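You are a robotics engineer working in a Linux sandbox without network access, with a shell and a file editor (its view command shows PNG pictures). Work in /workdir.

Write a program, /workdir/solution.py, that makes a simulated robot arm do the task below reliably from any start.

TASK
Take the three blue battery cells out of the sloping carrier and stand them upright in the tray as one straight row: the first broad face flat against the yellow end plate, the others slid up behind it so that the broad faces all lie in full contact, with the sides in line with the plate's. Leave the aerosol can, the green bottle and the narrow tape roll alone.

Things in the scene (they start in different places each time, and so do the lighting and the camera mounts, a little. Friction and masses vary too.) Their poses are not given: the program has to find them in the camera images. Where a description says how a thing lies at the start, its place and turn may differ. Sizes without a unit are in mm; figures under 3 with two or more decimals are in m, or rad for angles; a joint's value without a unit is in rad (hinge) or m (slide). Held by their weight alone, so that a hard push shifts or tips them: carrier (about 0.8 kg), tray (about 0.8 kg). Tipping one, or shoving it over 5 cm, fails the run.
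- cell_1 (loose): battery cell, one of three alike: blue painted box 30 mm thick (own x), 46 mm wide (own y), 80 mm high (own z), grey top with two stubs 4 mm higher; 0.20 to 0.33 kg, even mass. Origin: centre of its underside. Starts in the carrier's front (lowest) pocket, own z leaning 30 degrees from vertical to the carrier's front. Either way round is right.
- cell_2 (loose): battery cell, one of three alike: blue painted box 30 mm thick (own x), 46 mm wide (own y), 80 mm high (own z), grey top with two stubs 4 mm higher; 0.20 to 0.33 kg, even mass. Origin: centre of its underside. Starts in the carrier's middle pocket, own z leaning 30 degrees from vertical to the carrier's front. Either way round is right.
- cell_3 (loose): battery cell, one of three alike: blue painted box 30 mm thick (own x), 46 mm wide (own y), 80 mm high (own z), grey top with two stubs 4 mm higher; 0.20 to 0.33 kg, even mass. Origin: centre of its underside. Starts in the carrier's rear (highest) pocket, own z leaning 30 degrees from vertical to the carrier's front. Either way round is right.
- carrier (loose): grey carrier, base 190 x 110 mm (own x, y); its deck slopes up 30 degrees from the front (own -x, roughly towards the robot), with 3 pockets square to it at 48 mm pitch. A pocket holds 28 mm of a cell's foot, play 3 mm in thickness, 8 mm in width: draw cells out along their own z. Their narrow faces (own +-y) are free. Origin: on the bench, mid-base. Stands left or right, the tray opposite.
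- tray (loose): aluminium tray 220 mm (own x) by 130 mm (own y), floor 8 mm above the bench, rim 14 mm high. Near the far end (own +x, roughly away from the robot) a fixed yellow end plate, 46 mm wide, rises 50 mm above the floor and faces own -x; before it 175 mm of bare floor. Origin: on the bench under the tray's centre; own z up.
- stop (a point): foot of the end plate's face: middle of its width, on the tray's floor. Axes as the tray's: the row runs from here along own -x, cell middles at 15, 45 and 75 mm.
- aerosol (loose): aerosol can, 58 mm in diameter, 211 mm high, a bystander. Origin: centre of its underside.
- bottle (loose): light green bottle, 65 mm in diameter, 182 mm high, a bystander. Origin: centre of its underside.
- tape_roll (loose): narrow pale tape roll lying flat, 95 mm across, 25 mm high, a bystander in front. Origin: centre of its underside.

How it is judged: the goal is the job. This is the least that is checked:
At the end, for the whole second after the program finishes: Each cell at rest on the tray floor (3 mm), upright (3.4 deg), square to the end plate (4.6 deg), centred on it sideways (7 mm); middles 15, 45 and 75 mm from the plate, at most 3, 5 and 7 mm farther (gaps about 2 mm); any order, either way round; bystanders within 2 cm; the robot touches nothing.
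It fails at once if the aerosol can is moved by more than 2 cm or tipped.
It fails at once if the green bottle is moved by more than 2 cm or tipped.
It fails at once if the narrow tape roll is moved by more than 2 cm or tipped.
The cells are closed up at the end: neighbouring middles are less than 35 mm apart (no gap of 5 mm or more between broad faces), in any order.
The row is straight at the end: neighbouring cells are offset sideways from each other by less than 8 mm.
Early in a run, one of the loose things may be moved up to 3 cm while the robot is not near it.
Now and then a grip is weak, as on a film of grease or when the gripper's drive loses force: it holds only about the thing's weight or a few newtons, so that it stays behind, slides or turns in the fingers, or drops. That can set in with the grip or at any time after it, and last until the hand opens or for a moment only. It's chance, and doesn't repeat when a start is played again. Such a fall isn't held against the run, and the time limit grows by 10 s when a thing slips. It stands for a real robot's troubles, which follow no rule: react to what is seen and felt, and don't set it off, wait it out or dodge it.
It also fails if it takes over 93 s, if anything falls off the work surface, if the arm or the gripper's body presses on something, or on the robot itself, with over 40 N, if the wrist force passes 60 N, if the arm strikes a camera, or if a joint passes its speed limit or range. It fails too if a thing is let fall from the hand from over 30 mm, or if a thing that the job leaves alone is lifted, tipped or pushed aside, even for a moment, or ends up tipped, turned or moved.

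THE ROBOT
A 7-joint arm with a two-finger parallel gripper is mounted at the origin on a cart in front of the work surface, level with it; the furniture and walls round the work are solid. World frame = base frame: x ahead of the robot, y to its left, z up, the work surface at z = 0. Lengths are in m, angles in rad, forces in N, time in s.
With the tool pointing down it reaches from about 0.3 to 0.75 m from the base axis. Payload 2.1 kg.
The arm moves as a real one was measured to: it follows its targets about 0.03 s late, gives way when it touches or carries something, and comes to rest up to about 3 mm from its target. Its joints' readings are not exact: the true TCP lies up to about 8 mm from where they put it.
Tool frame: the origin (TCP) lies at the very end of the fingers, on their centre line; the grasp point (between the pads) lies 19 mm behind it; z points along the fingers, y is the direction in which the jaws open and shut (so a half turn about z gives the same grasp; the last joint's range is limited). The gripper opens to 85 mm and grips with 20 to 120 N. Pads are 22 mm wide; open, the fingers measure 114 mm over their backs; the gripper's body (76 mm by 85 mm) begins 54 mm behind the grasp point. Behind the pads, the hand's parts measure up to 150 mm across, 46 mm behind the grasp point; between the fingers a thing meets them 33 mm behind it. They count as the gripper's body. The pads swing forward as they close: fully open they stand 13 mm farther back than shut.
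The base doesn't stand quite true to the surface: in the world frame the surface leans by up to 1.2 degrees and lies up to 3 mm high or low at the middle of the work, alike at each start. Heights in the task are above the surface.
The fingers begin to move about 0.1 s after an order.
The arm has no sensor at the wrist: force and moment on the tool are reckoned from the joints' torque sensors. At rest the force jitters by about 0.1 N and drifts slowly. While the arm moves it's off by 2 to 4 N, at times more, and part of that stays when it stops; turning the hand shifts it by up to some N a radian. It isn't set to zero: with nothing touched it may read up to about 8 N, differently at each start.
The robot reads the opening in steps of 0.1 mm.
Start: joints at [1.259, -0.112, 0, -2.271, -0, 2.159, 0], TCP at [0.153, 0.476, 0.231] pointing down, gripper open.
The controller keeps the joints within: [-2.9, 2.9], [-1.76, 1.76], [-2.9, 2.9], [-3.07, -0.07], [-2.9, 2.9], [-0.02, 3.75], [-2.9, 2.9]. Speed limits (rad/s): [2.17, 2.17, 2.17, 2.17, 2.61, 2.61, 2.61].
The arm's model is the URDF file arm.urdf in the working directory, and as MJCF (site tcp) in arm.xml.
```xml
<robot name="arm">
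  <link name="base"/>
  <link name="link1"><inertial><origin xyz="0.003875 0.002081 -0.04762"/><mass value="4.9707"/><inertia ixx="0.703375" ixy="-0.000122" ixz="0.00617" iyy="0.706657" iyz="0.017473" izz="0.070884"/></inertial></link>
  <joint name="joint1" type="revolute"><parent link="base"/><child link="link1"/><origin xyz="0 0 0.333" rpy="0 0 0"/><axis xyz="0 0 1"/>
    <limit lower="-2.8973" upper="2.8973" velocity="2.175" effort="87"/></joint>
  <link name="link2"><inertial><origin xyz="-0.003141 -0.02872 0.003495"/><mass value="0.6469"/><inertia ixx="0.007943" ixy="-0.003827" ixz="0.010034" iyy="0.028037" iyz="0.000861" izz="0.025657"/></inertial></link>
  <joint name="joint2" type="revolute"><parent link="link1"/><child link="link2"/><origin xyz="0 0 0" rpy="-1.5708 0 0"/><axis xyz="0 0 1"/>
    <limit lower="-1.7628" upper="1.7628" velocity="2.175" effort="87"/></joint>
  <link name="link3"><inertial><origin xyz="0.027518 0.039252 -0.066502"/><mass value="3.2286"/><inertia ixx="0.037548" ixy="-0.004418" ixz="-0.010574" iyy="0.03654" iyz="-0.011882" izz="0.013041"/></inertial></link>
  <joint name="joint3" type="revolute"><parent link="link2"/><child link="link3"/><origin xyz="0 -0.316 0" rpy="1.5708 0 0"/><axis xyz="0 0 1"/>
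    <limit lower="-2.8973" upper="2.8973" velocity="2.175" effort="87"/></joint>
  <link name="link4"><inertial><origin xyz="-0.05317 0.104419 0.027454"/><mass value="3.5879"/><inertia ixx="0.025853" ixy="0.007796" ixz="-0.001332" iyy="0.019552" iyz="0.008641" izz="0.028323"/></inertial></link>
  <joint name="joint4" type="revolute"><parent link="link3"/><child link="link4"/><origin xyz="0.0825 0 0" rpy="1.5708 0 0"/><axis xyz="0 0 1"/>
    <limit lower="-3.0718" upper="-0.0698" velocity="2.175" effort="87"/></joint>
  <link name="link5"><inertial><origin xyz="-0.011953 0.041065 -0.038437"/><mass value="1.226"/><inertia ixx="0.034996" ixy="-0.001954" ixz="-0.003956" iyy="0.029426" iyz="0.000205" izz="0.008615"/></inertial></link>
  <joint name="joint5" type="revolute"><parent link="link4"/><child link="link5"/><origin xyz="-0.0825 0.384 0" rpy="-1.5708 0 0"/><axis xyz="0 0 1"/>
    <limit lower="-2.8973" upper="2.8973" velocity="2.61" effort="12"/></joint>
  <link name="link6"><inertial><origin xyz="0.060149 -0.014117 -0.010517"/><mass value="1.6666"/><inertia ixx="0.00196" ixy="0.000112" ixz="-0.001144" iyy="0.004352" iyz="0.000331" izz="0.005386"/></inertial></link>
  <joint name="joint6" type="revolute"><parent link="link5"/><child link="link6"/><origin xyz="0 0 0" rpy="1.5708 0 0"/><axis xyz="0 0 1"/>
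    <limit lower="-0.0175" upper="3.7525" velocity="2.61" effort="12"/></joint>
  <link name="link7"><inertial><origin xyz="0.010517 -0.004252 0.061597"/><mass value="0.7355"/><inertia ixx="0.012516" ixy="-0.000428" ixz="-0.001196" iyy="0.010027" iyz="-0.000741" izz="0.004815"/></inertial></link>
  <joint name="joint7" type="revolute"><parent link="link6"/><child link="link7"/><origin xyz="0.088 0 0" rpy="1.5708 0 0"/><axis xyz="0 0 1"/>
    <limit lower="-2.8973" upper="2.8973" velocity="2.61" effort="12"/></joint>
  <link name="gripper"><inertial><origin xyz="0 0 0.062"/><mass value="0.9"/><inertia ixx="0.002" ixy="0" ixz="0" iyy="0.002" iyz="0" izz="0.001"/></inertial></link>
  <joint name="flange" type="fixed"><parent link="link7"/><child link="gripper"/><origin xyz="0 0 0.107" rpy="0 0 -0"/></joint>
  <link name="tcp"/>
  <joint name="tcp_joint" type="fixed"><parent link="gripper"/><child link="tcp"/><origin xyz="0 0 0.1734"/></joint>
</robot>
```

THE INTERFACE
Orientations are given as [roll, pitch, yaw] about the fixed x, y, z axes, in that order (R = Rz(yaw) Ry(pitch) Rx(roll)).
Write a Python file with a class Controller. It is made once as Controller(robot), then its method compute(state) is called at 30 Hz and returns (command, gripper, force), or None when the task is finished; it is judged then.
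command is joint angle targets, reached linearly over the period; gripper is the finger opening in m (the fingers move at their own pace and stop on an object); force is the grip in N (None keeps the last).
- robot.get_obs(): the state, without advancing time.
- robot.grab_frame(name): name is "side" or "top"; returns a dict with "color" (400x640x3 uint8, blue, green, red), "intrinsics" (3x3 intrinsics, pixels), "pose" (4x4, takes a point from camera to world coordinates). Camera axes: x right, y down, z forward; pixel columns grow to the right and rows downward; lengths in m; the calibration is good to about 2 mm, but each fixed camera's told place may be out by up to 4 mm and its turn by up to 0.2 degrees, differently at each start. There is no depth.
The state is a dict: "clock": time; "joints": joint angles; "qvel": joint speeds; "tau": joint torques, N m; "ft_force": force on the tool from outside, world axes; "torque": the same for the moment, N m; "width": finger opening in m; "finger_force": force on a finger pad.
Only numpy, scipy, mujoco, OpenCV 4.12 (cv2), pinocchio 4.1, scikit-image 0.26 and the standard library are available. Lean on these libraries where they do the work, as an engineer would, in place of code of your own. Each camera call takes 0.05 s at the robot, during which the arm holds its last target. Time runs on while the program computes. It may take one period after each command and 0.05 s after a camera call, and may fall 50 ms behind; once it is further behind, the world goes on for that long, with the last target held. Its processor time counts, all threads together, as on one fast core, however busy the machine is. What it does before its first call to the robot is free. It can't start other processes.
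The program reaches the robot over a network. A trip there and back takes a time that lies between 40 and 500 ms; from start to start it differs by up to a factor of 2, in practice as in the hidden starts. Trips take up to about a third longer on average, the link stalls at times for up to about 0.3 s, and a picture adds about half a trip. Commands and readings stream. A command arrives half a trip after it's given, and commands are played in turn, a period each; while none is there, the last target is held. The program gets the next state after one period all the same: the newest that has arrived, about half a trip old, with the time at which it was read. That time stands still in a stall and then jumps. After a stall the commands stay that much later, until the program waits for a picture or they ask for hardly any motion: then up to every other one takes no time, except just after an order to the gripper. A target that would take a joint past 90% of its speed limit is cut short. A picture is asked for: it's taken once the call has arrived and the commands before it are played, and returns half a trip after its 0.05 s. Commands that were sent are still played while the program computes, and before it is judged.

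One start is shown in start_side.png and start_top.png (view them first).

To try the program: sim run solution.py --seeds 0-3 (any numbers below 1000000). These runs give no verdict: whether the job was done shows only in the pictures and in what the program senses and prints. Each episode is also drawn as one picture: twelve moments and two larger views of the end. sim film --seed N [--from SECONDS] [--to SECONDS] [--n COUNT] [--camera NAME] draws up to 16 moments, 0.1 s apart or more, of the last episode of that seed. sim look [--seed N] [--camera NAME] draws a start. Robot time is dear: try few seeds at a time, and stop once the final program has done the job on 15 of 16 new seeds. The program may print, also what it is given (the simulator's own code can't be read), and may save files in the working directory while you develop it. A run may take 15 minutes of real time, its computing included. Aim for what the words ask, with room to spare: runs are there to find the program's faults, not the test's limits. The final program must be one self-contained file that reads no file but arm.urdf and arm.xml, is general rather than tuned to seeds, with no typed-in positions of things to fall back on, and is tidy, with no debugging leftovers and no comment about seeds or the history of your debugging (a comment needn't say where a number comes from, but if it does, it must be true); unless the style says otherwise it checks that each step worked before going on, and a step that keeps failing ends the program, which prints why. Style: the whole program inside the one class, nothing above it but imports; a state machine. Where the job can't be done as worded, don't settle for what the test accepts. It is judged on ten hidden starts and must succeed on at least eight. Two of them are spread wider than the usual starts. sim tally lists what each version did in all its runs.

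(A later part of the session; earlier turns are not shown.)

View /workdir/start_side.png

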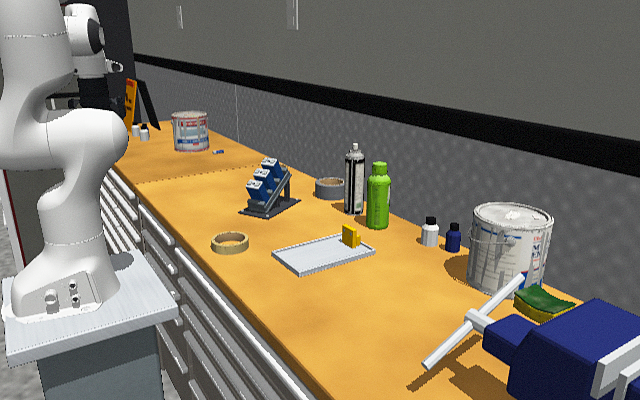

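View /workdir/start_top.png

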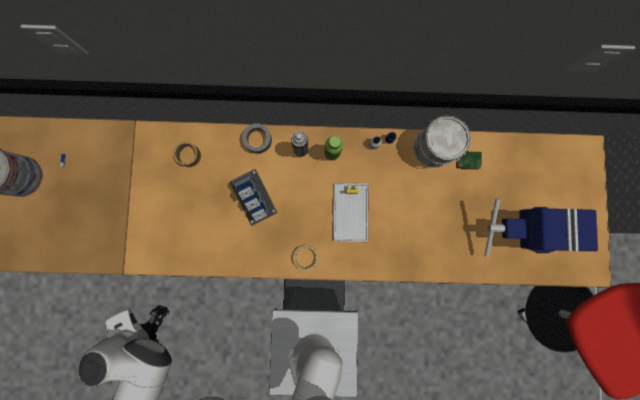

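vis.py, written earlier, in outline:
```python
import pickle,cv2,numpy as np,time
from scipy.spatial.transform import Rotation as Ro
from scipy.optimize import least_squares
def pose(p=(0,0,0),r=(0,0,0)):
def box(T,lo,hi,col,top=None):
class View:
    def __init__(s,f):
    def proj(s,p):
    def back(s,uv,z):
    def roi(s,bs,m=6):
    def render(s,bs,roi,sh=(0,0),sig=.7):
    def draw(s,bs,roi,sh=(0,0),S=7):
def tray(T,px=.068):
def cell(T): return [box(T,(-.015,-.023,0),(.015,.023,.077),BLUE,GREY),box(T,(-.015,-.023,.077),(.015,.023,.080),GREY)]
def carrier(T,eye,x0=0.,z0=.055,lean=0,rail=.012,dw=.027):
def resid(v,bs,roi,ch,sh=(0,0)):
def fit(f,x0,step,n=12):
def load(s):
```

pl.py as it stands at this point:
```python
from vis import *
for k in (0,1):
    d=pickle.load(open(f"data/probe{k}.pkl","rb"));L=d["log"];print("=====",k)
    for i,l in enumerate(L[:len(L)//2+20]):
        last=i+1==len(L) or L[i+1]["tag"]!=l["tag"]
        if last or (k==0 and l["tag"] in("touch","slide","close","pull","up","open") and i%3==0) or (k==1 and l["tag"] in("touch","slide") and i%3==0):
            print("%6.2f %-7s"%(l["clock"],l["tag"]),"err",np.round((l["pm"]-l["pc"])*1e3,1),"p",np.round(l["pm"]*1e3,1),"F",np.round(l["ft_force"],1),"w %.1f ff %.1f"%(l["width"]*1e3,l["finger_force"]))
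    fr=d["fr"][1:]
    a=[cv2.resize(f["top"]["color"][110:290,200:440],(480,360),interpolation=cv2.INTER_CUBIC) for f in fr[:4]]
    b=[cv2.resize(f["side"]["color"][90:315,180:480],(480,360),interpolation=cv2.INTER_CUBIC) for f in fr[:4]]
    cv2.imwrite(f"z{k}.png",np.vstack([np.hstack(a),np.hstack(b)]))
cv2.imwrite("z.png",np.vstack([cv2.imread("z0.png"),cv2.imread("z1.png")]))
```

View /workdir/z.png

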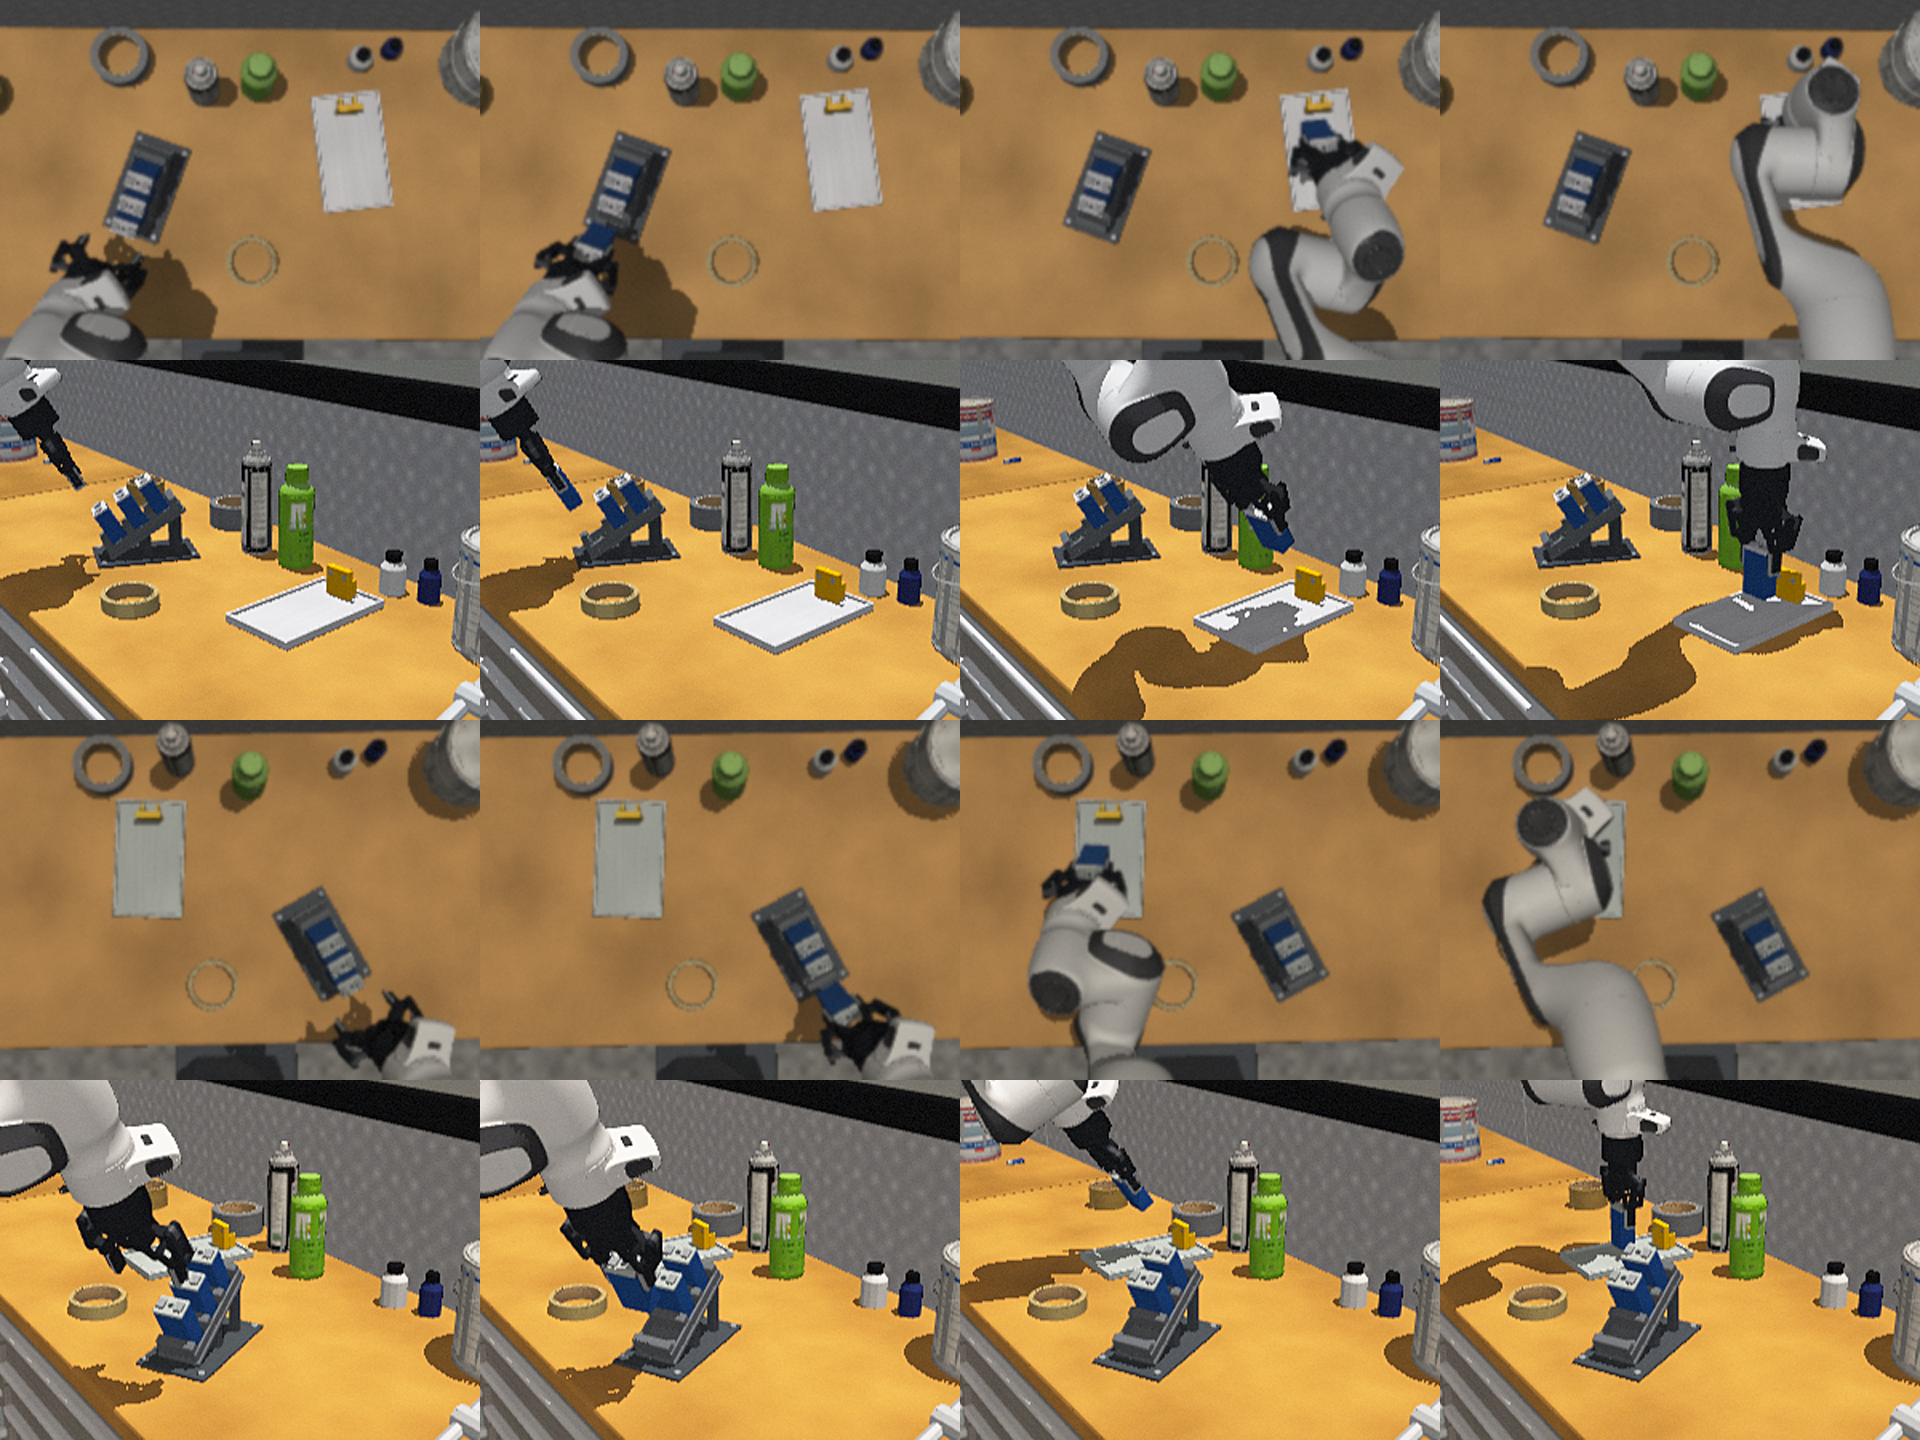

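```bash
cd /workdir; cat > pl.py <<'E'
from vis import *
for k in (0,1):
    d=pickle.load(open(f"data/probe{k}.pkl","rb"));L=d["log"];print("=====",k)
    for i,l in enumerate(L):
        last=i+1==len(L) or L[i+1]["tag"]!=l["tag"]
        if last and l["tag"] in("hover","at","close","out","show","above","touched","slid","end"):
            print("%6.2f %-7s"%(l["clock"],l["tag"]),"err",np.round((l["pm"]-l["pc"])*1e3,1),"p",np.round(l["pm"]*1e3,1),np.round(l["cmd"],2),"w %.1f ff %.1f"%(l["width"]*1e3,l["finger_force"]))
E
python pl.py
```

View /workdir/pics/film_20_1.png

```text
===== 0
  3.01 hover   err [-0.4  0.3 -0.4] p [450.  226.6 143.1] [ 0.56 -0.07 -0.   -2.57 -0.95  2.64  1.71] w 85.0 ff 0.0
  4.93 at      err [-0.7 -0.1 -0.6] p [491.1 210.5  64.5] [ 0.51  0.21 -0.07 -2.44 -1.24  2.77  1.94] w 85.0 ff 0.0
  6.23 close   err [-0.6  0.2 -0.2] p [491.2 210.8  64.9] [ 0.51  0.21 -0.07 -2.44 -1.24  2.77  1.94] w 45.3 ff 63.9
  8.07 out     err [-0.6 -0.1 -1.1] p [449.8 226.2 142.4] [ 0.56 -0.07  0.   -2.57 -0.95  2.64  1.71] w 45.3 ff 63.8
 12.23 show    err [-0.4  0.5 -2.3] p [ 633.  -192.8  143.3] [ 1.89 -0.44 -2.26 -2.28 -0.21  3.07 -0.41] w 45.3 ff 63.8
 14.23 above   err [ 0.7  0.4 -2.8] p [ 656.5 -190.9   64.8] [ 2.44 -0.71 -2.64 -1.64 -0.42  2.22 -0.15] w 45.3 ff 63.6
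 16.83 touched err [-0.   0.5  4.6] p [ 655.5 -190.9   51.2] [ 2.45 -0.74 -2.66 -1.64 -0.44  2.26 -0.14] w 45.4 ff 64.9
 21.47 slid    err [-1.8  0.4 -2.5] p [ 680.7 -188.    53.7] [ 2.5  -0.8  -2.66 -1.5  -0.43  2.18 -0.14] w 45.3 ff 63.6
 26.33 hover   err [-0.9  1.  -1.4] p [489.  213.7 165.6] [ 2.26  0.35 -1.73 -2.55 -0.19  2.81  1.08] w 85.0 ff 0.0
 28.23 at      err [-1.  -0.5 -0.4] p [530.3 196.5  88.2] [ 1.55  0.44 -1.08 -2.48 -0.17  3.02  1.08] w 85.0 ff 0.0
 29.53 close   err [-0.5  0.2  0.1] p [530.8 197.1  88.8] [ 1.55  0.44 -1.08 -2.48 -0.17  3.02  1.08] w 45.4 ff 63.3
 31.37 out     err [-1.2  0.  -1.9] p [488.8 212.7 165.2] [ 2.27  0.34 -1.74 -2.55 -0.23  2.8   1.11] w 45.4 ff 63.3
 35.24 show    err [ 30.4 187.9   1.4] p [633.9  -8.6 147.5] [ 2.92 -0.21 -3.21 -2.27  1.12  2.89 -1.44] w 45.4 ff 63.4
 37.54 above   err [ 26.2 246.9  -1.9] p [652.2  52.3  66.1] [ 3.19 -0.6  -3.53 -1.78  0.28  2.31 -0.58] w 45.4 ff 63.3
 40.17 touched err [ 25.3 246.5  -0.9] p [651.   51.7  46.1] [ 3.18 -0.63 -3.52 -1.78  0.29  2.34 -0.59] w 45.4 ff 64.0
 44.80 slid    err [ 24.2 242.8  -3.2] p [676.9  51.1  53.4] [ 3.18 -0.68 -3.51 -1.66  0.29  2.28 -0.56] w 45.4 ff 63.5
 49.53 end     err [  44.7 -270.    -1. ] p [534.7 -57.3 226.1] [ 3.6   0.17 -3.08 -2.47 -0.69  2.52  1.39] w 85.0 ff 0.0
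===== 1
  3.48 hover   err [-0.3  0.9 -0.2] p [ 354.5 -206.2  148.4] [ 0.41 -0.88 -1.38 -2.8  -0.71  2.56 -0.81] w 85.0 ff 0.0
  5.36 at      err [ 0.2  1.  -0.2] p [ 393.6 -185.4   69.7] [ 0.87 -0.68 -1.79 -2.76 -0.78  2.92 -0.74] w 85.0 ff 0.0
  6.66 close   err [ 1.9 -2.3  1.4] p [ 395.2 -188.7   71.4] [ 0.87 -0.68 -1.79 -2.76 -0.78  2.92 -0.74] w 45.4 ff 64.3
  8.53 out     err [-1.3 -0.1 -2. ] p [ 353.5 -207.2  146.7] [ 0.41 -0.88 -1.38 -2.8  -0.7   2.57 -0.81] w 45.4 ff 63.2
 12.05 show    err [-1.1 -0.1 -2.2] p [602.6 173.8 140.5] [ 0.54  0.21 -0.32 -2.32 -1.02  3.03  1.28] w 45.4 ff 63.2
 14.24 above   err [-0.1 -0.2 -2.5] p [626.2 172.   62.2] [ 0.14  0.56  0.15 -1.8  -0.11  2.34  0.38] w 45.4 ff 63.2
 16.84 touched err [-0.3  0.4  7.3] p [625.7 172.4  51. ] [ 0.14  0.59  0.14 -1.8  -0.12  2.37  0.39] w 45.4 ff 64.5
 21.48 slid    err [-1.4  0.4 -2. ] p [651.8 171.4  51.4] [ 0.14  0.64  0.14 -1.68 -0.12  2.3   0.37] w 45.4 ff 63.0
 26.61 hover   err [-0.2 -0.2 -0.3] p [ 391.5 -187.3  171.7] [ 0.02 -0.4  -0.65 -2.77  0.45  2.64 -1.5 ] w 85.0 ff 0.0
 28.52 at      err [-0.7 -0.2 -0.5] p [ 429.5 -166.5   92.8] [ 0.44 -0.04 -0.9  -2.67  1.11  2.72 -1.97] w 85.0 ff 0.0
 29.82 close   err [ 0.4 -1.6  0.8] p [ 430.5 -167.9   94.1] [ 0.44 -0.04 -0.9  -2.67  1.11  2.72 -1.97] w 45.5 ff 62.6
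 31.66 out     err [-0.8  0.7 -1.3] p [ 390.9 -186.4  170.7] [ 0.04 -0.41 -0.68 -2.78  0.43  2.64 -1.48] w 45.5 ff 62.1
 35.79 show    err [-0.8 -0.3 -2. ] p [572.9 174.9 141.1] [-1.76 -0.27  2.05 -2.49 -0.43  3.16  0.85] w 45.5 ff 62.0
 37.97 above   err [ 0.6 -0.4 -3. ] p [597.  173.1  62.1] [-2.55 -0.5   2.81 -1.92  0.22  2.38  0.18] w 45.5 ff 62.0
 40.56 touched err [ 0.6 -0.3  6.9] p [596.7 172.9  51. ] [-2.55 -0.54  2.82 -1.92  0.24  2.41  0.17] w 45.5 ff 63.0
 45.19 slid    err [-0.4 -0.8 -2.2] p [622.8 171.4  51.6] [-2.58 -0.59  2.82 -1.81  0.24  2.35  0.16] w 45.5 ff 61.8
 49.46 end     err [-0.3  0.3 -1.3] p [ 391.3 -186.7  230.6] [-2.86  0.75  2.17 -2.73 -0.25  2.48 -0.93] w 85.0 ff 0.0
```

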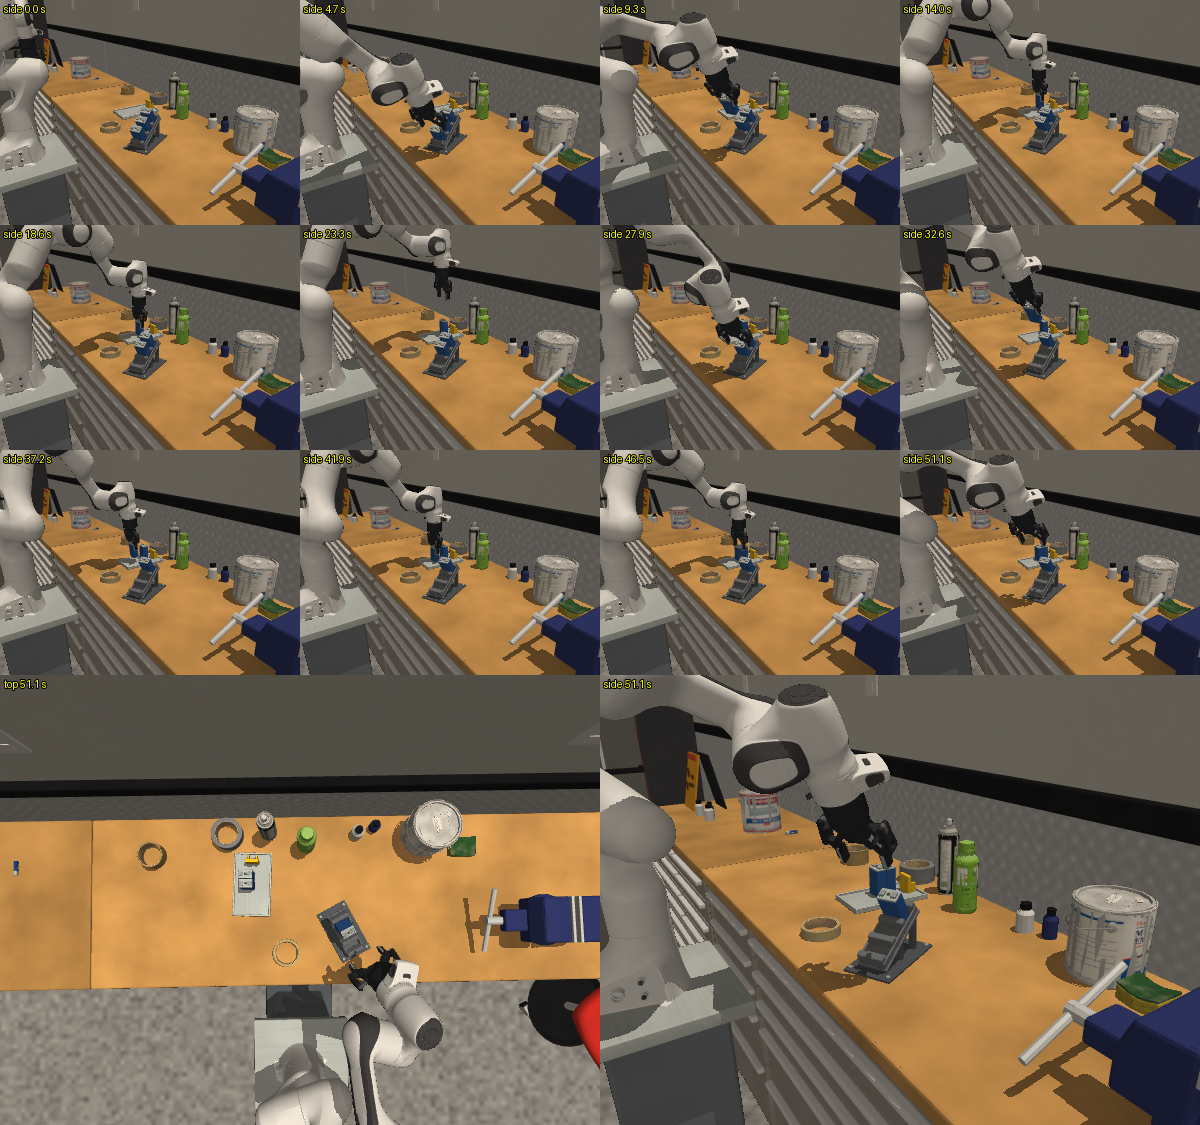

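```bash
cd /workdir; cat > k.py <<'E'
from vis import *
import pinocchio as pin
m=pin.buildModelFromUrdf("arm.urdf");d=m.createData();f=m.getFrameId("tcp")
def fk(q): pin.framesForwardKinematics(m,d,q);return d.oMf[f].homogeneous
W=np.array([0,0,1,0,.5,0,0.])
def ik(T,q,n=60):
    for i in range(n):
        C=fk(q);e=np.r_[T[:3,3]-C[:3,3],pin.log3(T[:3,:3]@C[:3,:3].T)]
        J=pin.computeFrameJacobian(m,d,q,f,pin.LOCAL_WORLD_ALIGNED)
        A=np.vstack([J*300,np.diag(W),np.eye(7)*.7]);dq=np.linalg.lstsq(A,np.r_[e*300,-W*q,np.zeros(7)],rcond=None)[0]
        q=np.clip(q+dq*min(1,.3/abs(dq).max()),m.lowerPositionLimit+.05,m.upperPositionLimit-.05)
    return q,np.linalg.norm(e)
for tilt in (0,.26):
 for r in (.42,.45,.48,.52,.6):
  for yaw in (0,.2,.5,.9):
    C=pose((r,0,0),(0,0,yaw))@pose((.001,0,.0515),(0,-np.pi/6,0))@pose((-.048,0,0))
    o=""
    for b in (0,.05):
        T=C@pose((0,0,.061+b),(0,tilt,0))@pose((0,0,-.019),(np.pi,0,0))
        q,e=ik(T,np.array([0,-.11,0,-2.27,0,2.16,0]));fk(q);w=d.oMi[5].translation
        o+=f" | {np.round(q,2)} e{e:.3f} rw {np.hypot(*w[:2]):.2f} z {w[2]:.2f}"
    print(tilt,r,yaw,o)
E
python k.py
```

```text
0 0.42 0  | [-0.   -0.15 -0.   -3.02  0.    3.63 -0.  ] e0.277 rw 0.22 z 0.31 | [-0.   -1.71 -0.   -3.02  0.    2.26 -0.  ] e0.556 rw 0.03 z 0.55
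0 0.42 0.2  | [-0.35 -0.05 -0.01 -3.02 -0.57  3.66  0.01] e0.186 rw 0.21 z 0.29 | [-0.2  -1.71 -0.07 -3.02  0.16  2.24 -0.46] e0.572 rw 0.03 z 0.55
0 0.42 0.5  | [ 1.04 -0.52 -1.31 -3.02  0.57  3.37 -1.41] e0.087 rw 0.22 z 0.31 | [ 0.05 -0.48 -0.19 -3.02  1.18  2.91 -1.76] e0.083 rw 0.21 z 0.38
0 0.42 0.9  | [-0.25 -0.08 -0.02 -2.81  1.22  2.63 -2.29] e0.000 rw 0.28 z 0.34 | [-0.32 -0.27 -0.07 -2.87  0.95  2.54 -2.11] e0.000 rw 0.26 z 0.37
0 0.45 0  | [-0.    0.   -0.   -3.02  0.    3.65 -0.  ] e0.127 rw 0.21 z 0.28 | [-0.   -0.59  0.   -3.02 -0.    3.25 -0.  ] e0.352 rw 0.21 z 0.40
0 0.45 0.2  | [-0.32  0.04  0.01 -3.02 -0.53  3.64  0.02] e0.067 rw 0.21 z 0.27 | [ 0.28 -0.53 -0.39 -3.02  0.31  3.27 -0.63] e0.274 rw 0.21 z 0.38
0 0.45 0.5  | [-0.05 -0.08 -0.   -2.82  1.76  2.87 -2.25] e0.000 rw 0.28 z 0.33 | [ 0.   -0.34 -0.11 -2.97  1.32  2.88 -1.86] e0.000 rw 0.23 z 0.36
0 0.45 0.9  | [-0.25 -0.02 -0.   -2.73  1.21  2.63 -2.26] e0.000 rw 0.31 z 0.33 | [-0.3  -0.19 -0.05 -2.79  0.98  2.54 -2.1 ] e0.000 rw 0.29 z 0.37
0 0.48 0  | [-0.    0.07 -0.   -3.02  0.    3.62 -0.  ] e0.013 rw 0.21 z 0.26 | [-0.   -0.28  0.   -3.02  0.    3.4  -0.  ] e0.159 rw 0.22 z 0.34
0 0.48 0.2  | [-0.31  0.09  0.03 -2.99 -0.54  3.61  0.06] e0.000 rw 0.22 z 0.26 | [ 0.47 -0.33 -0.67 -3.02 -0.03  3.35 -0.39] e0.130 rw 0.22 z 0.33
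0 0.48 0.5  | [-0.04 -0.02 -0.   -2.74  1.72  2.88 -2.21] e0.000 rw 0.31 z 0.33 | [-0.02 -0.24 -0.07 -2.88  1.36  2.87 -1.88] e0.000 rw 0.26 z 0.36
0 0.48 0.9  | [-0.25  0.05  0.01 -2.65  1.19  2.63 -2.22] e0.000 rw 0.34 z 0.33 | [-0.29 -0.11 -0.03 -2.7   0.99  2.55 -2.08] e0.000 rw 0.32 z 0.37
0 0.52 0  | [-0.    0.12 -0.   -2.92  0.    3.56 -0.  ] e0.000 rw 0.24 z 0.26 | [-0.   -0.13  0.   -3.02  0.    3.41 -0.  ] e0.000 rw 0.22 z 0.31
0 0.52 0.2  | [ 1.77 -0.79 -1.66 -2.74  1.12  3.7  -1.57] e0.130 rw 0.31 z 0.31 | [ 0.8  -0.22 -0.98 -3.   -0.09  3.36 -0.32] e0.000 rw 0.22 z 0.31
0 0.52 0.5  | [-0.04  0.07  0.01 -2.63  1.65  2.88 -2.13] e0.000 rw 0.34 z 0.33 | [-0.04 -0.13 -0.04 -2.76  1.35  2.86 -1.86] e0.000 rw 0.30 z 0.36
0 0.52 0.9  | [-0.25  0.13  0.04 -2.54  1.15  2.63 -2.15] e0.000 rw 0.37 z 0.33 | [-0.29 -0.01 -0.   -2.59  0.99  2.55 -2.04] e0.000 rw 0.35 z 0.37
0 0.6 0  | [ 0.    0.25 -0.   -2.67  0.    3.44 -0.  ] e0.000 rw 0.32 z 0.26 | [ 0.    0.05 -0.   -2.77  0.    3.35 -0.  ] e0.000 rw 0.30 z 0.31
0 0.6 0.2  | [ 0.16  0.25 -0.05 -2.39  1.87  3.08 -1.94] e0.000 rw 0.42 z 0.32 | [ 0.1   0.06  0.01 -2.56  1.54  3.1  -1.61] e0.000 rw 0.37 z 0.35
0 0.6 0.5  | [-0.09  0.23  0.06 -2.42  1.45  2.9  -1.92] e0.000 rw 0.41 z 0.32 | [-0.09  0.06  0.02 -2.53  1.25  2.85 -1.74] e0.000 rw 0.37 z 0.36
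0 0.6 0.9  | [-0.27  0.3   0.09 -2.3   1.03  2.63 -2.  ] e0.000 rw 0.44 z 0.33 | [-0.3   0.17  0.05 -2.35  0.93  2.54 -1.93] e0.000 rw 0.42 z 0.37
0.26 0.42 0  | [-0.   -0.21  0.   -3.02 -0.    3.14  0.  ] e0.079 rw 0.22 z 0.32 | [-0.   -0.59  0.   -3.02 -0.    2.85 -0.  ] e0.188 rw 0.21 z 0.40
0.26 0.42 0.2  | [ 0.19 -0.21 -0.16 -3.02  0.42  3.11 -0.59] e0.044 rw 0.22 z 0.32 | [-0.03 -0.56 -0.05 -3.02  0.15  2.85 -0.42] e0.161 rw 0.21 z 0.40
0.26 0.42 0.5  | [ 0.08 -0.18 -0.11 -2.97  0.76  2.98 -1.26] e0.000 rw 0.24 z 0.33 | [-0.08 -0.45 -0.1  -3.02  0.37  2.8  -1.01] e0.044 rw 0.21 z 0.37
0.26 0.42 0.9  | [-0.13 -0.11 -0.04 -2.84  0.7   2.79 -1.72] e0.000 rw 0.28 z 0.34 | [-0.22 -0.29 -0.06 -2.88  0.48  2.64 -1.6 ] e0.000 rw 0.26 z 0.38
0.26 0.45 0  | [-0.   -0.13  0.   -2.99 -0.    3.13  0.  ] e0.000 rw 0.23 z 0.31 | [-0.   -0.41  0.   -3.02 -0.    2.92 -0.  ] e0.060 rw 0.21 z 0.37
0.26 0.45 0.2  | [ 0.16 -0.12 -0.1  -2.96  0.54  3.09 -0.68] e0.000 rw 0.24 z 0.31 | [-0.   -0.4  -0.06 -3.02  0.19  2.91 -0.43] e0.037 rw 0.22 z 0.36
0.26 0.45 0.5  | [ 0.03 -0.1  -0.05 -2.88  0.76  2.96 -1.26] e0.000 rw 0.26 z 0.33 | [-0.06 -0.34 -0.09 -2.97  0.41  2.82 -1.02] e0.000 rw 0.23 z 0.36
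0.26 0.45 0.9  | [-0.14 -0.03 -0.01 -2.75  0.68  2.77 -1.69] e0.000 rw 0.30 z 0.34 | [-0.21 -0.2  -0.05 -2.79  0.5   2.64 -1.59] e0.000 rw 0.29 z 0.38
0.26 0.48 0  | [-0.   -0.05  0.   -2.9  -0.    3.11  0.  ] e0.000 rw 0.26 z 0.31 | [-0.   -0.3   0.   -2.98 -0.    2.94  0.  ] e0.000 rw 0.23 z 0.35
0.26 0.48 0.2  | [ 0.08 -0.05 -0.04 -2.86  0.53  3.07 -0.68] e0.000 rw 0.27 z 0.31 | [ 0.01 -0.29 -0.05 -2.96  0.22  2.92 -0.45] e0.000 rw 0.24 z 0.36
0.26 0.48 0.5  | [-0.01 -0.03 -0.01 -2.79  0.72  2.94 -1.22] e0.000 rw 0.29 z 0.32 | [-0.06 -0.24 -0.07 -2.87  0.45  2.82 -1.04] e0.000 rw 0.26 z 0.36
0.26 0.48 0.9  | [-0.16  0.03  0.01 -2.66  0.65  2.76 -1.65] e0.000 rw 0.33 z 0.33 | [-0.21 -0.12 -0.03 -2.7   0.5   2.64 -1.57] e0.000 rw 0.32 z 0.38
0.26 0.52 0  | [-0.    0.03 -0.   -2.78 -0.    3.07  0.  ] e0.000 rw 0.30 z 0.31 | [-0.   -0.18  0.   -2.86 -0.    2.94  0.  ] e0.000 rw 0.27 z 0.35
0.26 0.52 0.2  | [ 0.    0.04  0.02 -2.75  0.44  3.04 -0.61] e0.000 rw 0.31 z 0.31 | [ 0.   -0.17 -0.04 -2.84  0.24  2.91 -0.46] e0.000 rw 0.28 z 0.36
0.26 0.52 0.5  | [-0.07  0.06  0.03 -2.67  0.64  2.92 -1.15] e0.000 rw 0.33 z 0.32 | [-0.07 -0.13 -0.04 -2.75  0.46  2.81 -1.03] e0.000 rw 0.30 z 0.36
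0.26 0.52 0.9  | [-0.18  0.12  0.04 -2.54  0.6   2.74 -1.59] e0.000 rw 0.37 z 0.33 | [-0.21 -0.02 -0.   -2.58  0.49  2.63 -1.54] e0.000 rw 0.36 z 0.38
0.26 0.6 0  | [-0.    0.2  -0.   -2.52 -0.    2.98  0.  ] e0.000 rw 0.38 z 0.31 | [-0.    0.02 -0.   -2.6  -0.    2.89  0.  ] e0.000 rw 0.35 z 0.35
0.26 0.6 0.2  | [-0.06  0.2   0.05 -2.5   0.25  2.96 -0.46] e0.000 rw 0.38 z 0.31 | [-0.04  0.03  0.01 -2.58  0.22  2.87 -0.44] e0.000 rw 0.36 z 0.36
0.26 0.6 0.5  | [-0.13  0.23  0.07 -2.43  0.46  2.86 -0.99] e0.000 rw 0.40 z 0.32 | [-0.12  0.07  0.02 -2.5   0.41  2.76 -0.97] e0.000 rw 0.38 z 0.36
0.26 0.6 0.9  | [-0.2   0.29  0.06 -2.29  0.47  2.67 -1.46] e0.000 rw 0.44 z 0.33 | [-0.22  0.17  0.03 -2.33  0.44  2.58 -1.45] e0.000 rw 0.43 z 0.37
```

```bash
cd /workdir; cat > solution.py <<'E'
import itertools
import os
from types import SimpleNamespace

import cv2
import numpy as np
import pinocchio as pin
from scipy import ndimage, optimize, signal


class Controller:
    """Moves three battery cells from the sloping carrier into a closed row in the tray.

    A state machine: each state is a generator method `_state_<name>` that yields once per
    control period and returns the name of the next state.

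        locate -> approach -> grasp -> lift -> show -> set_down -> slide -> release
                     ^                                                        |
                     +---------------------- survey <-------------------------+
                                               +-> close_up -> survey -> done

    Things are found by drawing box models of them into the pictures and fitting the poses.
    Poses are 4x4 matrices in the world as the cameras see it; `bias` takes them to the world
    as the joints report it. A grasp is the pose of the tool in the frame of the cell.
    """

    RATE = 30.0
    TIME_LIMIT = 93.0
    MAX_FAILURES = 4

    # The bench's plane, estimated from the two cameras: a point on it and its roll, pitch, yaw.
    BENCH_POINT, BENCH_LEAN = (0.55, 0.0, 0.0023), (-0.009, 0.0135, 0.0)

    # Things, in their own frames.
    THICKNESS, WIDTH, HEIGHT = 0.030, 0.046, 0.080
    FLOOR, PLATE_X = 0.008, 0.070
    DECK_ORIGIN, DECK_SLOPE, PITCH = (0.001, 0.0, 0.0515), np.radians(30), 0.048
    TALLEST_BYSTANDER = 0.215

    # Hand and arm.
    GRIP_FORCE, PAD_DEPTH, FULLY_OPEN = 70.0, 0.019, 0.085
    JOINT_SPEED = np.array([1.3, 1.3, 1.3, 1.3, 1.8, 1.8, 1.8])
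    POSTURE_WEIGHT = np.array([0.0, 0.0, 1.0, 0.0, 0.8, 0.0, 0.0])
    TRAVEL_SPEED, NEAR_SPEED, TOUCH_SPEED, SLIDE_SPEED = 0.45, 0.11, 0.02, 0.014
    DRAW, STANDOFF, HOVER = 0.065, 0.016, 0.012

    # Paints give the (solid, blue) picture values of a box's faces -x, +x, -y, +y, -z, +z.
    SOLID, BLUENESS = 0, 1
    GREY, YELLOW, BLUE = [(255, 0)] * 6, [(0, 0)] * 6, [(255, 255)] * 5 + [(255, 0)]
    CORNERS = np.array(list(itertools.product((0, 1), repeat=3)))
    FACES = np.array([[0, 1, 3, 2], [4, 6, 7, 5], [0, 4, 5, 1], [2, 3, 7, 6], [0, 2, 6, 4], [1, 5, 7, 3]])

    def __init__(self, robot):
        cv2.setNumThreads(1)
        self.robot = robot
        beside = os.path.join(os.path.dirname(os.path.abspath(globals().get("__file__", "."))), "arm.urdf")
        self.arm = pin.buildModelFromUrdf(beside if os.path.exists(beside) else "arm.urdf")
        self.arm_data = self.arm.createData()
        self.tcp = self.arm.getFrameId("tcp")
        self.bench = self._pose(self.BENCH_POINT, self.BENCH_LEAN) @ self._pose((-self.BENCH_POINT[0], 0, 0))
        self._build_models()

        self.obs = self.q = None
        self.opening = self.FULLY_OPEN
        self.delay = 0.1                    # from giving a command to reading its effect
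        self.bias = np.zeros(3)
        self.camera_shift = {"top": np.zeros(3), "side": np.zeros(3)}
        self.white = {"top": 1.0, "side": 1.0}
        self.covered, self.foreign_blue = {}, {}
        self.clutter = None                 # height map of all that is not part of the job
        self.tray = self.carrier = None
        self.pockets = [0, 1, 2]            # pockets that hold a cell
        self.row, self.loose = [], []       # poses of the other cells
        self.last_seen = None               # where the cell last handled is expected
        self.pick = self.place = self.grasp = None
        self.side_tolerance = [0.003] * 3
        self.pushes = 0
        self.failures = {}
        self.state, self.activity = "locate", self._state_locate()

    def compute(self, state):
        self.obs = state
        if self.q is None:
            self.q = np.array(state["joints"], float)
        while self.state not in ("done", "stopped"):
            try:
                next(self.activity)
                return self.q, self.opening, self.GRIP_FORCE
            except StopIteration as end:
                self.state = end.value
                if self.state not in ("done", "stopped"):
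                    self.activity = getattr(self, "_state_" + self.state)()
        return None

    def _say(self, text):
        print(f"{self.obs['clock']:5.1f} s  {text}")

    def _retry(self, reason, state):
        """Reports a failed step. Returns the state to go on with, or stops if it keeps failing."""
        self.failures[reason] = self.failures.get(reason, 0) + 1
        if self.failures[reason] >= self.MAX_FAILURES:
            self._say(f"STOPPED: {reason}, {self.MAX_FAILURES} times")
            return "stopped"
        self._say(reason)
        return state

    # ------------------------------------------------------------------ states

    def _state_locate(self):
        """Finds tray and carrier, and brings the two cameras into agreement."""
        yield
        views = self._look()
        if not self._find_fixtures(views[0]):
            yield from self._wait(0.5)
            return self._retry("tray or carrier not found", "locate")
        self._track_fixtures(views[:1])
        self._register_cameras(views)
        self._map_clutter(views)
        return "approach"

    def _state_survey(self):
        """Draws the arm out of the cameras' way, accounts for every cell and decides what is next."""
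        self.opening = self.FULLY_OPEN
        x, y = self._tool()[:2, 3]
        azimuth = np.arctan2(y, x) + (0.0, 0.6, -0.6, 1.0)[self.failures.get("a cell is not in sight", 0)]
        lookout = self._pose(rpy=(0, 0, azimuth)) @ self._pose((0.34, 0, 0.24), (np.pi, 0, 0))
        if not (yield from self._travel(self._reach(lookout))):
            return "back_off"
        yield from self._settle()
        if not self._update_scene(self._look()):
            return self._retry("a cell is not in sight", "survey")
        if len(self.row) < 3:
            return "approach"
        gap = self._row_error(self.row[2], 2)[0]
        if self.pushes == 0 or gap > 0.0025:
            if self.obs["clock"] < self.TIME_LIMIT - 8 and self.pushes < 3:
                return "close_up"
            if gap > 0.0025:
                self._say(f"STOPPED: the row is still {1e3 * gap:.1f} mm too long")
                return "stopped"
        self._say("done: the row is complete")
        return "done"

    def _state_approach(self):
        """Plans how to take the next cell and brings the open hand before it."""
        for looked in (False, True):
            pick = self._plan_pick()
            if pick is None:
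                return self._retry("no way to take a cell", "survey")
            self.pick, self.opening = pick, pick.opening
            if looked and np.linalg.norm((pick.hover - self._tool())[:3, 3]) < 0.008:
                break
            if not (yield from self._travel(self._reach(pick.hover, pick.q))):
                return "back_off"
            if looked or pick.pocket is None:
                break
            yield from self._settle()
            if not self._update_scene(self._look()):
                return "survey"
        return "grasp"

    def _state_grasp(self):
        pick = self.pick
        arrived = yield from self._move([pick.hover, pick.tool], self.NEAR_SPEED, self._force_guard(14.0))
        if not arrived:
            yield from self._move([pick.hover], self.NEAR_SPEED)
            return self._retry("the hand met something before the cell", "survey")
        if pick.pocket is None:
            self.loose = [cell for cell in self.loose if cell is not pick.cell]
        else:
            self.pockets.remove(pick.pocket)
        self.last_seen, self.grasp = pick.cell, pick.grasp
        yield from self._set_fingers(0.0)
        if not self._holding() or self.obs["finger_force"] < 0.3 * self.GRIP_FORCE:
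            self._say(f"fingers at {1e3 * self.obs['width']:.1f} mm, {self.obs['finger_force']:.0f} N")
            yield from self._set_fingers(pick.opening)
            yield from self._move([pick.hover], self.NEAR_SPEED)
            return self._retry("no firm grip on the cell", "survey")
        return "lift"

    def _state_lift(self):
        """Draws the cell out from where the closing fingers have pulled the hand."""
        start = self._tool()
        start[:3, 3] += self.pick.tool[:3, 1] * ((self._tool(measured=True) - start)[:3, 3] @ self.pick.tool[:3, 1])
        jammed = self._force_guard(20.0)
        yield from self._move([start, self._shifted(start, self.pick.lift)], self.NEAR_SPEED, jammed)
        if jammed():
            yield from self._move([start], self.NEAR_SPEED)
            yield from self._set_fingers(self.pick.opening)
            yield from self._move([self.pick.hover], self.NEAR_SPEED)
            return self._retry("the cell is stuck", "survey")
        if not self._holding():
            return self._retry("the cell slipped out of the fingers", "survey")
        self.place = self.pick.place
        return "show" if self.place.in_row else "set_down"

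    def _state_show(self):
        """Holds the cell aslant over the tray, where both cameras see it together with the plate."""
        q = self._plan_show()
        if q is None:
            return "set_down"
        arrived = yield from self._travel(q, carrying=True)
        yield from self._settle()
        if not self._holding():
            return self._retry("the cell slipped out of the fingers", "survey")
        if not arrived:
            return "back_off"
        views = self._look()
        self._track_tray(views)
        self._inspect_held(views, sideways=True)
        return "set_down"

    def _state_set_down(self):
        """Brings the cell just over its place, checks how it sits in the hand and lowers it to touch."""
        for _ in range(3):
            place = self._plan_place(self.grasp, self.pick.span)
            if place is None:
                return self._retry("no place to put the cell", "back_off")
            self.place = place
            above = self._shifted(place.cell @ self.grasp, (0, 0, self.HOVER))
            arrived = yield from self._travel(self._reach(above, place.q), carrying=True)
            yield from self._settle()
            if not self._holding():
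                return self._retry("the cell slipped out of the fingers", "survey")
            if not arrived:
                return "back_off"
            if not self._inspect_held(self._look(("side",)), sideways=False):
                break
        place.sag = (self._tool() - self._tool(measured=True))[2, 3]
        tool = place.cell @ self.grasp
        over, under = self._shifted(tool, (0, 0, self.HOVER - 0.003)), self._shifted(tool, (0, 0, -0.012))
        free = yield from self._move([over, under], self.TOUCH_SPEED, self._force_guard(4.5, (0, 0, 1)))
        yield from self._wait(self.delay)
        self.last_seen = place.cell
        place.rise = (self._tool(measured=True) - tool)[2, 3]
        if free:
            return self._retry("felt no floor under the cell", "release")
        if place.in_row and self._holding():
            return "slide"
        yield from self._move([self._shifted(tool, (0, 0, place.rise))], self.NEAR_SPEED)
        return "release"

    def _state_slide(self):
        """Slides the cell along the floor until it meets the plate or the row."""
        place, ahead = self.place, self.tray[:3, 0]
        start = self._shifted(place.cell @ self.grasp, (0, 0, place.rise + place.sag + 0.0005))
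        yield from self._move([start], self.NEAR_SPEED)
        distance = (self._slot(len(self.row)) - place.cell)[:3, 3] @ ahead
        end = self._shifted(start, ahead * (distance + 0.007))
        free = yield from self._move([end], self.SLIDE_SPEED, self._contact_guard(start, ahead, distance - 0.006, 1.8))
        yield from self._wait(self.delay)
        beyond = (self._tool(measured=True) - start)[:3, 3] @ ahead - distance
        self._say(f"cell {len(self.row) + 1} slid up, {'no ' if free else ''}contact felt at {1e3 * beyond:+.1f} mm")
        self.last_seen = self._shifted(place.cell, ahead * distance)
        touching = self._shifted(start, ahead * (distance + beyond + 0.001) - (0, 0, place.sag))
        yield from self._move([touching], self.NEAR_SPEED)
        return "release"

    def _state_release(self):
        yield from self._set_fingers(self.pick.span + 0.022)
        if self.obs["width"] < self.pick.span + 0.01:
            return self._retry("the fingers do not open", "release")
        self.grasp = None
        self.loose.append(self.last_seen)
        self._sort_cells()
        yield from self._move([self._tool() @ self._pose((0, 0, -0.05))], 2 * self.NEAR_SPEED)
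        return "approach" if self.pockets and not self.loose else "survey"

    def _state_close_up(self):
        """Presses low on the last cell with the fingertips, so that all faces lie in full contact."""
        self.pushes += 1
        self.opening, ahead = 0.012, self.tray[:3, 0]
        gap = max(self._row_error(self.row[2], 2)[0], 0.0)
        for tilt in (0.6, 0.45, 0.3):
            lead = 0.011 * np.cos(tilt) + self.THICKNESS / 2 + gap
            start = self._slot(2) @ self._pose((-lead - 0.018, 0, 0.018), (0, -tilt, 0)) @ self._pose(rpy=(np.pi, 0, 0))
            above = self._shifted(start, (0, 0, 0.04))
            q = self._reach(above)
            if q is not None and self._reach(start, q) is not None:
                break
        else:
            return self._retry("cannot reach behind the row", "survey")
        if not (yield from self._travel(q)):
            return "back_off"
        if not (yield from self._move([start], self.NEAR_SPEED, self._force_guard(10.0))):
            return "back_off"
        yield from self._wait(self.delay)
        end = self._shifted(start, ahead * (0.018 + gap + 0.012))
        yield from self._move([end], self.SLIDE_SPEED, self._contact_guard(start, ahead, 0.008, 4.5))
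        yield from self._wait(self.delay)
        yield from self._move([start, above], self.NEAR_SPEED)
        return "survey"

    def _state_back_off(self):
        """After an unplanned contact, gives way and rises."""
        yield from self._move([self._shifted(self._tool(measured=True), (0, 0, 0.04))], self.NEAR_SPEED)
        if self.grasp is not None and self._holding():
            return self._retry("the way is blocked", "set_down")
        return self._retry("the way is blocked", "survey")

    # ------------------------------------------------------------------ motion and touch

    def _wait(self, seconds):
        for _ in range(int(np.ceil(seconds * self.RATE))):
            yield

    def _settle(self):
        yield from self._wait(self.delay)
        for _ in range(int(self.RATE)):
            if np.abs(self.obs["qvel"]).max() < 0.015 and np.abs(self.obs["joints"] - self.q).max() < 0.03:
                return
            yield

    def _set_fingers(self, opening):
        """Orders an opening and waits until the fingers have reached it or stopped on something."""
        self.opening, before, widths = opening, self.obs["width"], {}
        for _ in range(int(1.6 * self.RATE)):
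            yield
            width = widths[self.obs["clock"]] = self.obs["width"]
            recent = list(widths.values())[-4:]
            if abs(width - opening) < 0.003 or (abs(width - before) > 0.003 and np.ptp(recent) < 0.0004):
                return

    def _holding(self):
        return abs(self.obs["width"] - self.pick.span) < 0.004

    def _force_guard(self, limit, direction=None):
        """A test for the force on the tool having changed by `limit` from now."""
        before = np.array(self.obs["ft_force"])

        def exceeded():
            change = self.obs["ft_force"] - before
            return (np.linalg.norm(change) if direction is None else change @ direction) > limit
        return exceeded

    def _contact_guard(self, start, direction, free_run, limit):
        """A test for resistance to a slow stroke, against the force felt during its free run."""
        free, recent = [], []

        def touched():
            run = (self._tool(measured=True) - start)[:3, 3] @ direction
            recent.append(-self.obs["ft_force"] @ direction)
            if run < free_run or not free:
                free.append(recent[-1])
                return recent[-1] - free[0] > limit + 4.0
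            return np.mean(recent[-3:]) - np.median(free[-15:]) > limit
        return touched

    def _move(self, poses, speed, stop=None):
        """Moves the tool in straight lines. Returns False if `stop` ended the move."""
        path = [self.q]
        for pose in poses:
            path += self._line(path[-1], pose)[1:]
        return (yield from self._follow(path, speed, stop))

    def _travel(self, goal, carrying=False):
        """Moves to the joint angles `goal`, rising as far as is needed to pass over everything."""
        if goal is None:
            return False
        obstacles, grasp = self._obstacles(), self.grasp if carrying else None
        opening = self.pick.span if carrying else max(self.opening, self.obs["width"])
        ends = [(q, self._tool(q)) for q in (self.q, goal)]
        tightest = min(self._clearance(q, opening, obstacles, grasp) for q, _ in ends)
        for height in (0.0, 0.10, 0.13, 0.16, 0.19, 0.23, 0.28, 0.33):
            up, down = (self._line(q, self._shifted(pose, (0, 0, max(height - pose[2, 3], 0)))) for q, pose in ends)
            steps = int(np.abs(up[-1] - down[-1]).max() / 0.04) + 3
            across = np.linspace(up[-1], down[-1], steps)
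            margins = np.minimum(0.025, tightest - 0.003 + 0.002 * np.minimum(np.arange(steps), np.arange(steps)[::-1]))
            if all(self._clearance(q, opening, obstacles, grasp) > m for q, m in zip(across[::2], margins[::2])):
                break
        path = up + list(across[1:-1]) + down[::-1]
        speeds = [0.25] * (len(up) - 1) + [self.TRAVEL_SPEED] * (steps - 1) + [0.15] * (len(down) - 1)
        bumped = self._force_guard(22.0)
        return (yield from self._follow(path, speeds, lambda: bumped() or (carrying and not self._holding())))

    def _follow(self, path, speed, stop):
        """Plays a joint path smoothly within the tool's and the joints' speeds, braking on `stop`."""
        path = np.array(path)
        lengths = np.linalg.norm(np.diff([self._tool(q)[:3, 3] for q in path], axis=0), axis=1)
        durations = np.maximum(lengths / speed, (np.abs(np.diff(path, axis=0)) / self.JOINT_SPEED).max(axis=1))
        knots = np.r_[0, np.cumsum(durations + 1e-6)] * self.RATE
        brisk = np.max(speed) > self.NEAR_SPEED
        window = signal.windows.hann(15 if brisk else 8)[1:-1]
        ticks = np.arange(1 - len(window), knots[-1] + len(window))
        joints = [np.convolve(np.interp(ticks, knots, q), window / window.sum(), "valid") for q in path.T]
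        ticks = np.arange(len(joints[0]))
        tick, pace = 0.0, 1.0
        while tick < ticks[-1]:
            if pace < 1 or (stop is not None and stop()):
                pace -= 0.15 if brisk else 1.0
                if pace <= 0:
                    return False
            tick += pace
            self.q = np.array([np.interp(tick, ticks, q) for q in joints])
            yield
        return pace == 1

    # ------------------------------------------------------------------ kinematics

    @staticmethod
    def _pose(xyz=(0, 0, 0), rpy=(0, 0, 0)):
        return pin.SE3(pin.rpy.rpyToMatrix(*map(float, rpy)), np.array(xyz, float)).homogeneous

    @staticmethod
    def _shifted(pose, offset):
        pose = pose.copy()
        pose[:3, 3] += offset
        return pose

    @staticmethod
    def _apply(pose, points):
        return points @ pose[:3, :3].T + pose[:3, 3]

    def _on_bench(self, x, y, yaw):
        return self.bench @ self._pose((x, y, 0), (0, 0, yaw))

    def _tool(self, q=None, measured=False):
        """The tool's pose for joint angles q; by default for the commanded or the measured ones."""
        if q is None:
            q = np.array(self.obs["joints"], float) if measured else self.q
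        pin.framesForwardKinematics(self.arm, self.arm_data, q)
        return self._shifted(self.arm_data.oMf[self.tcp].homogeneous, -self.bias)

    def _solve(self, pose, q, iterations, posture):
        """Inverse kinematics that keeps off the joint limits. Returns the angles and the miss."""
        low, high = self.arm.lowerPositionLimit + 0.06, self.arm.upperPositionLimit - 0.06
        for _ in range(iterations):
            now = self._tool(q)
            error = np.r_[(pose - now)[:3, 3], 0.3 * pin.log3(pose[:3, :3] @ now[:3, :3].T)]
            jacobian = pin.computeFrameJacobian(self.arm, self.arm_data, q, self.tcp, pin.LOCAL_WORLD_ALIGNED)
            jacobian[3:] *= 0.3
            excess = q - np.clip(q, low + 0.15, high - 0.15)
            task = 1.0 / max(np.linalg.norm(error) * 0.3, 0.002) ** 2
            rest, wall = posture * self.POSTURE_WEIGHT ** 2, 40.0 * (excess != 0)
            step = np.linalg.solve(task * jacobian.T @ jacobian + np.diag(rest + wall + 1.0),
                                   task * jacobian.T @ error - rest * q - wall * excess)
            q = np.clip(q + step / max(1.0, np.abs(step).max() / 0.3), low, high)
            if np.abs(step).max() < 3e-4:
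                break
        return q, np.linalg.norm(error)

    def _reach(self, pose, near=None):
        """Joint angles for a tool pose, or None if it is out of reach."""
        if near is None:
            azimuth = np.arctan2(pose[1, 3], pose[0, 3])
            turn = azimuth - np.arctan2(pose[0, 1], -pose[1, 1])
            near = np.array([azimuth, 0.1, 0, -2.2, 0, 2.3, np.clip(np.angle(np.exp(1j * turn)), -2.6, 2.6)])
        q, miss = self._solve(pose, near, 60, posture=1.0)
        return q if miss < 5e-4 else None

    def _line(self, q, pose):
        """The joint path that takes the tool straight from joint angles q to `pose`."""
        start, path = self._tool(q), [q]
        shift, turn = (pose - start)[:3, 3], pin.log3(start[:3, :3].T @ pose[:3, :3])
        steps = int(np.ceil(np.linalg.norm(shift) / 0.01 + np.linalg.norm(turn) / 0.05))
        for share in np.linspace(0, 1, steps + 1)[1:]:
            between = self._shifted(start, shift * share)
            between[:3, :3] = start[:3, :3] @ pin.exp3(turn * share)
            path.append(self._solve(between, path[-1], 8, posture=0.0)[0])
        return path if steps else [q, q]

    # ------------------------------------------------------------------ models

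    def _box(self, low, high, paint=GREY, foot=None, frame=np.eye(4)):
        """Eight corners and a foot point; boxes are drawn in the order of their feet's distance."""
        low, high = np.array(low, float), np.array(high, float)
        foot = (*(low + high)[:2] / 2, low[2]) if foot is None else foot
        return self._apply(frame, np.vstack([low + self.CORNERS * (high - low), foot])), paint

    def _placed(self, model, pose):
        return [(self._apply(pose, points), paint) for points, paint in model]

    def _build_models(self):
        box, x, y, first = self._box, self.THICKNESS / 2, self.WIDTH / 2, (0, 0, -9)
        self.cell_model = [box((-0.007, -0.018, 0.07), (0.007, 0.018, 0.084), foot=(0, 0, 0)),
                           box((-x, -y, 0), (x, y, self.HEIGHT)), box((-x, -y, 0), (x, y, 0.077), self.BLUE)]
        x = self.PLATE_X
        self.tray_model = [box((-0.11, -0.065, 0), (0.11, 0.065, self.FLOOR), foot=first),
                           box((x, -y, self.FLOOR), (x + 0.01, y, 0.058), self.YELLOW)]
        for side in (-1, 1):
            self.tray_model += [
                box((-0.11, side * 0.0625 - 0.0025, 0), (0.11, side * 0.0625 + 0.0025, 0.014), foot=first),
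                box((side * 0.1075 - 0.0025, -0.065, 0), (side * 0.1075 + 0.0025, 0.065, 0.014), foot=first),
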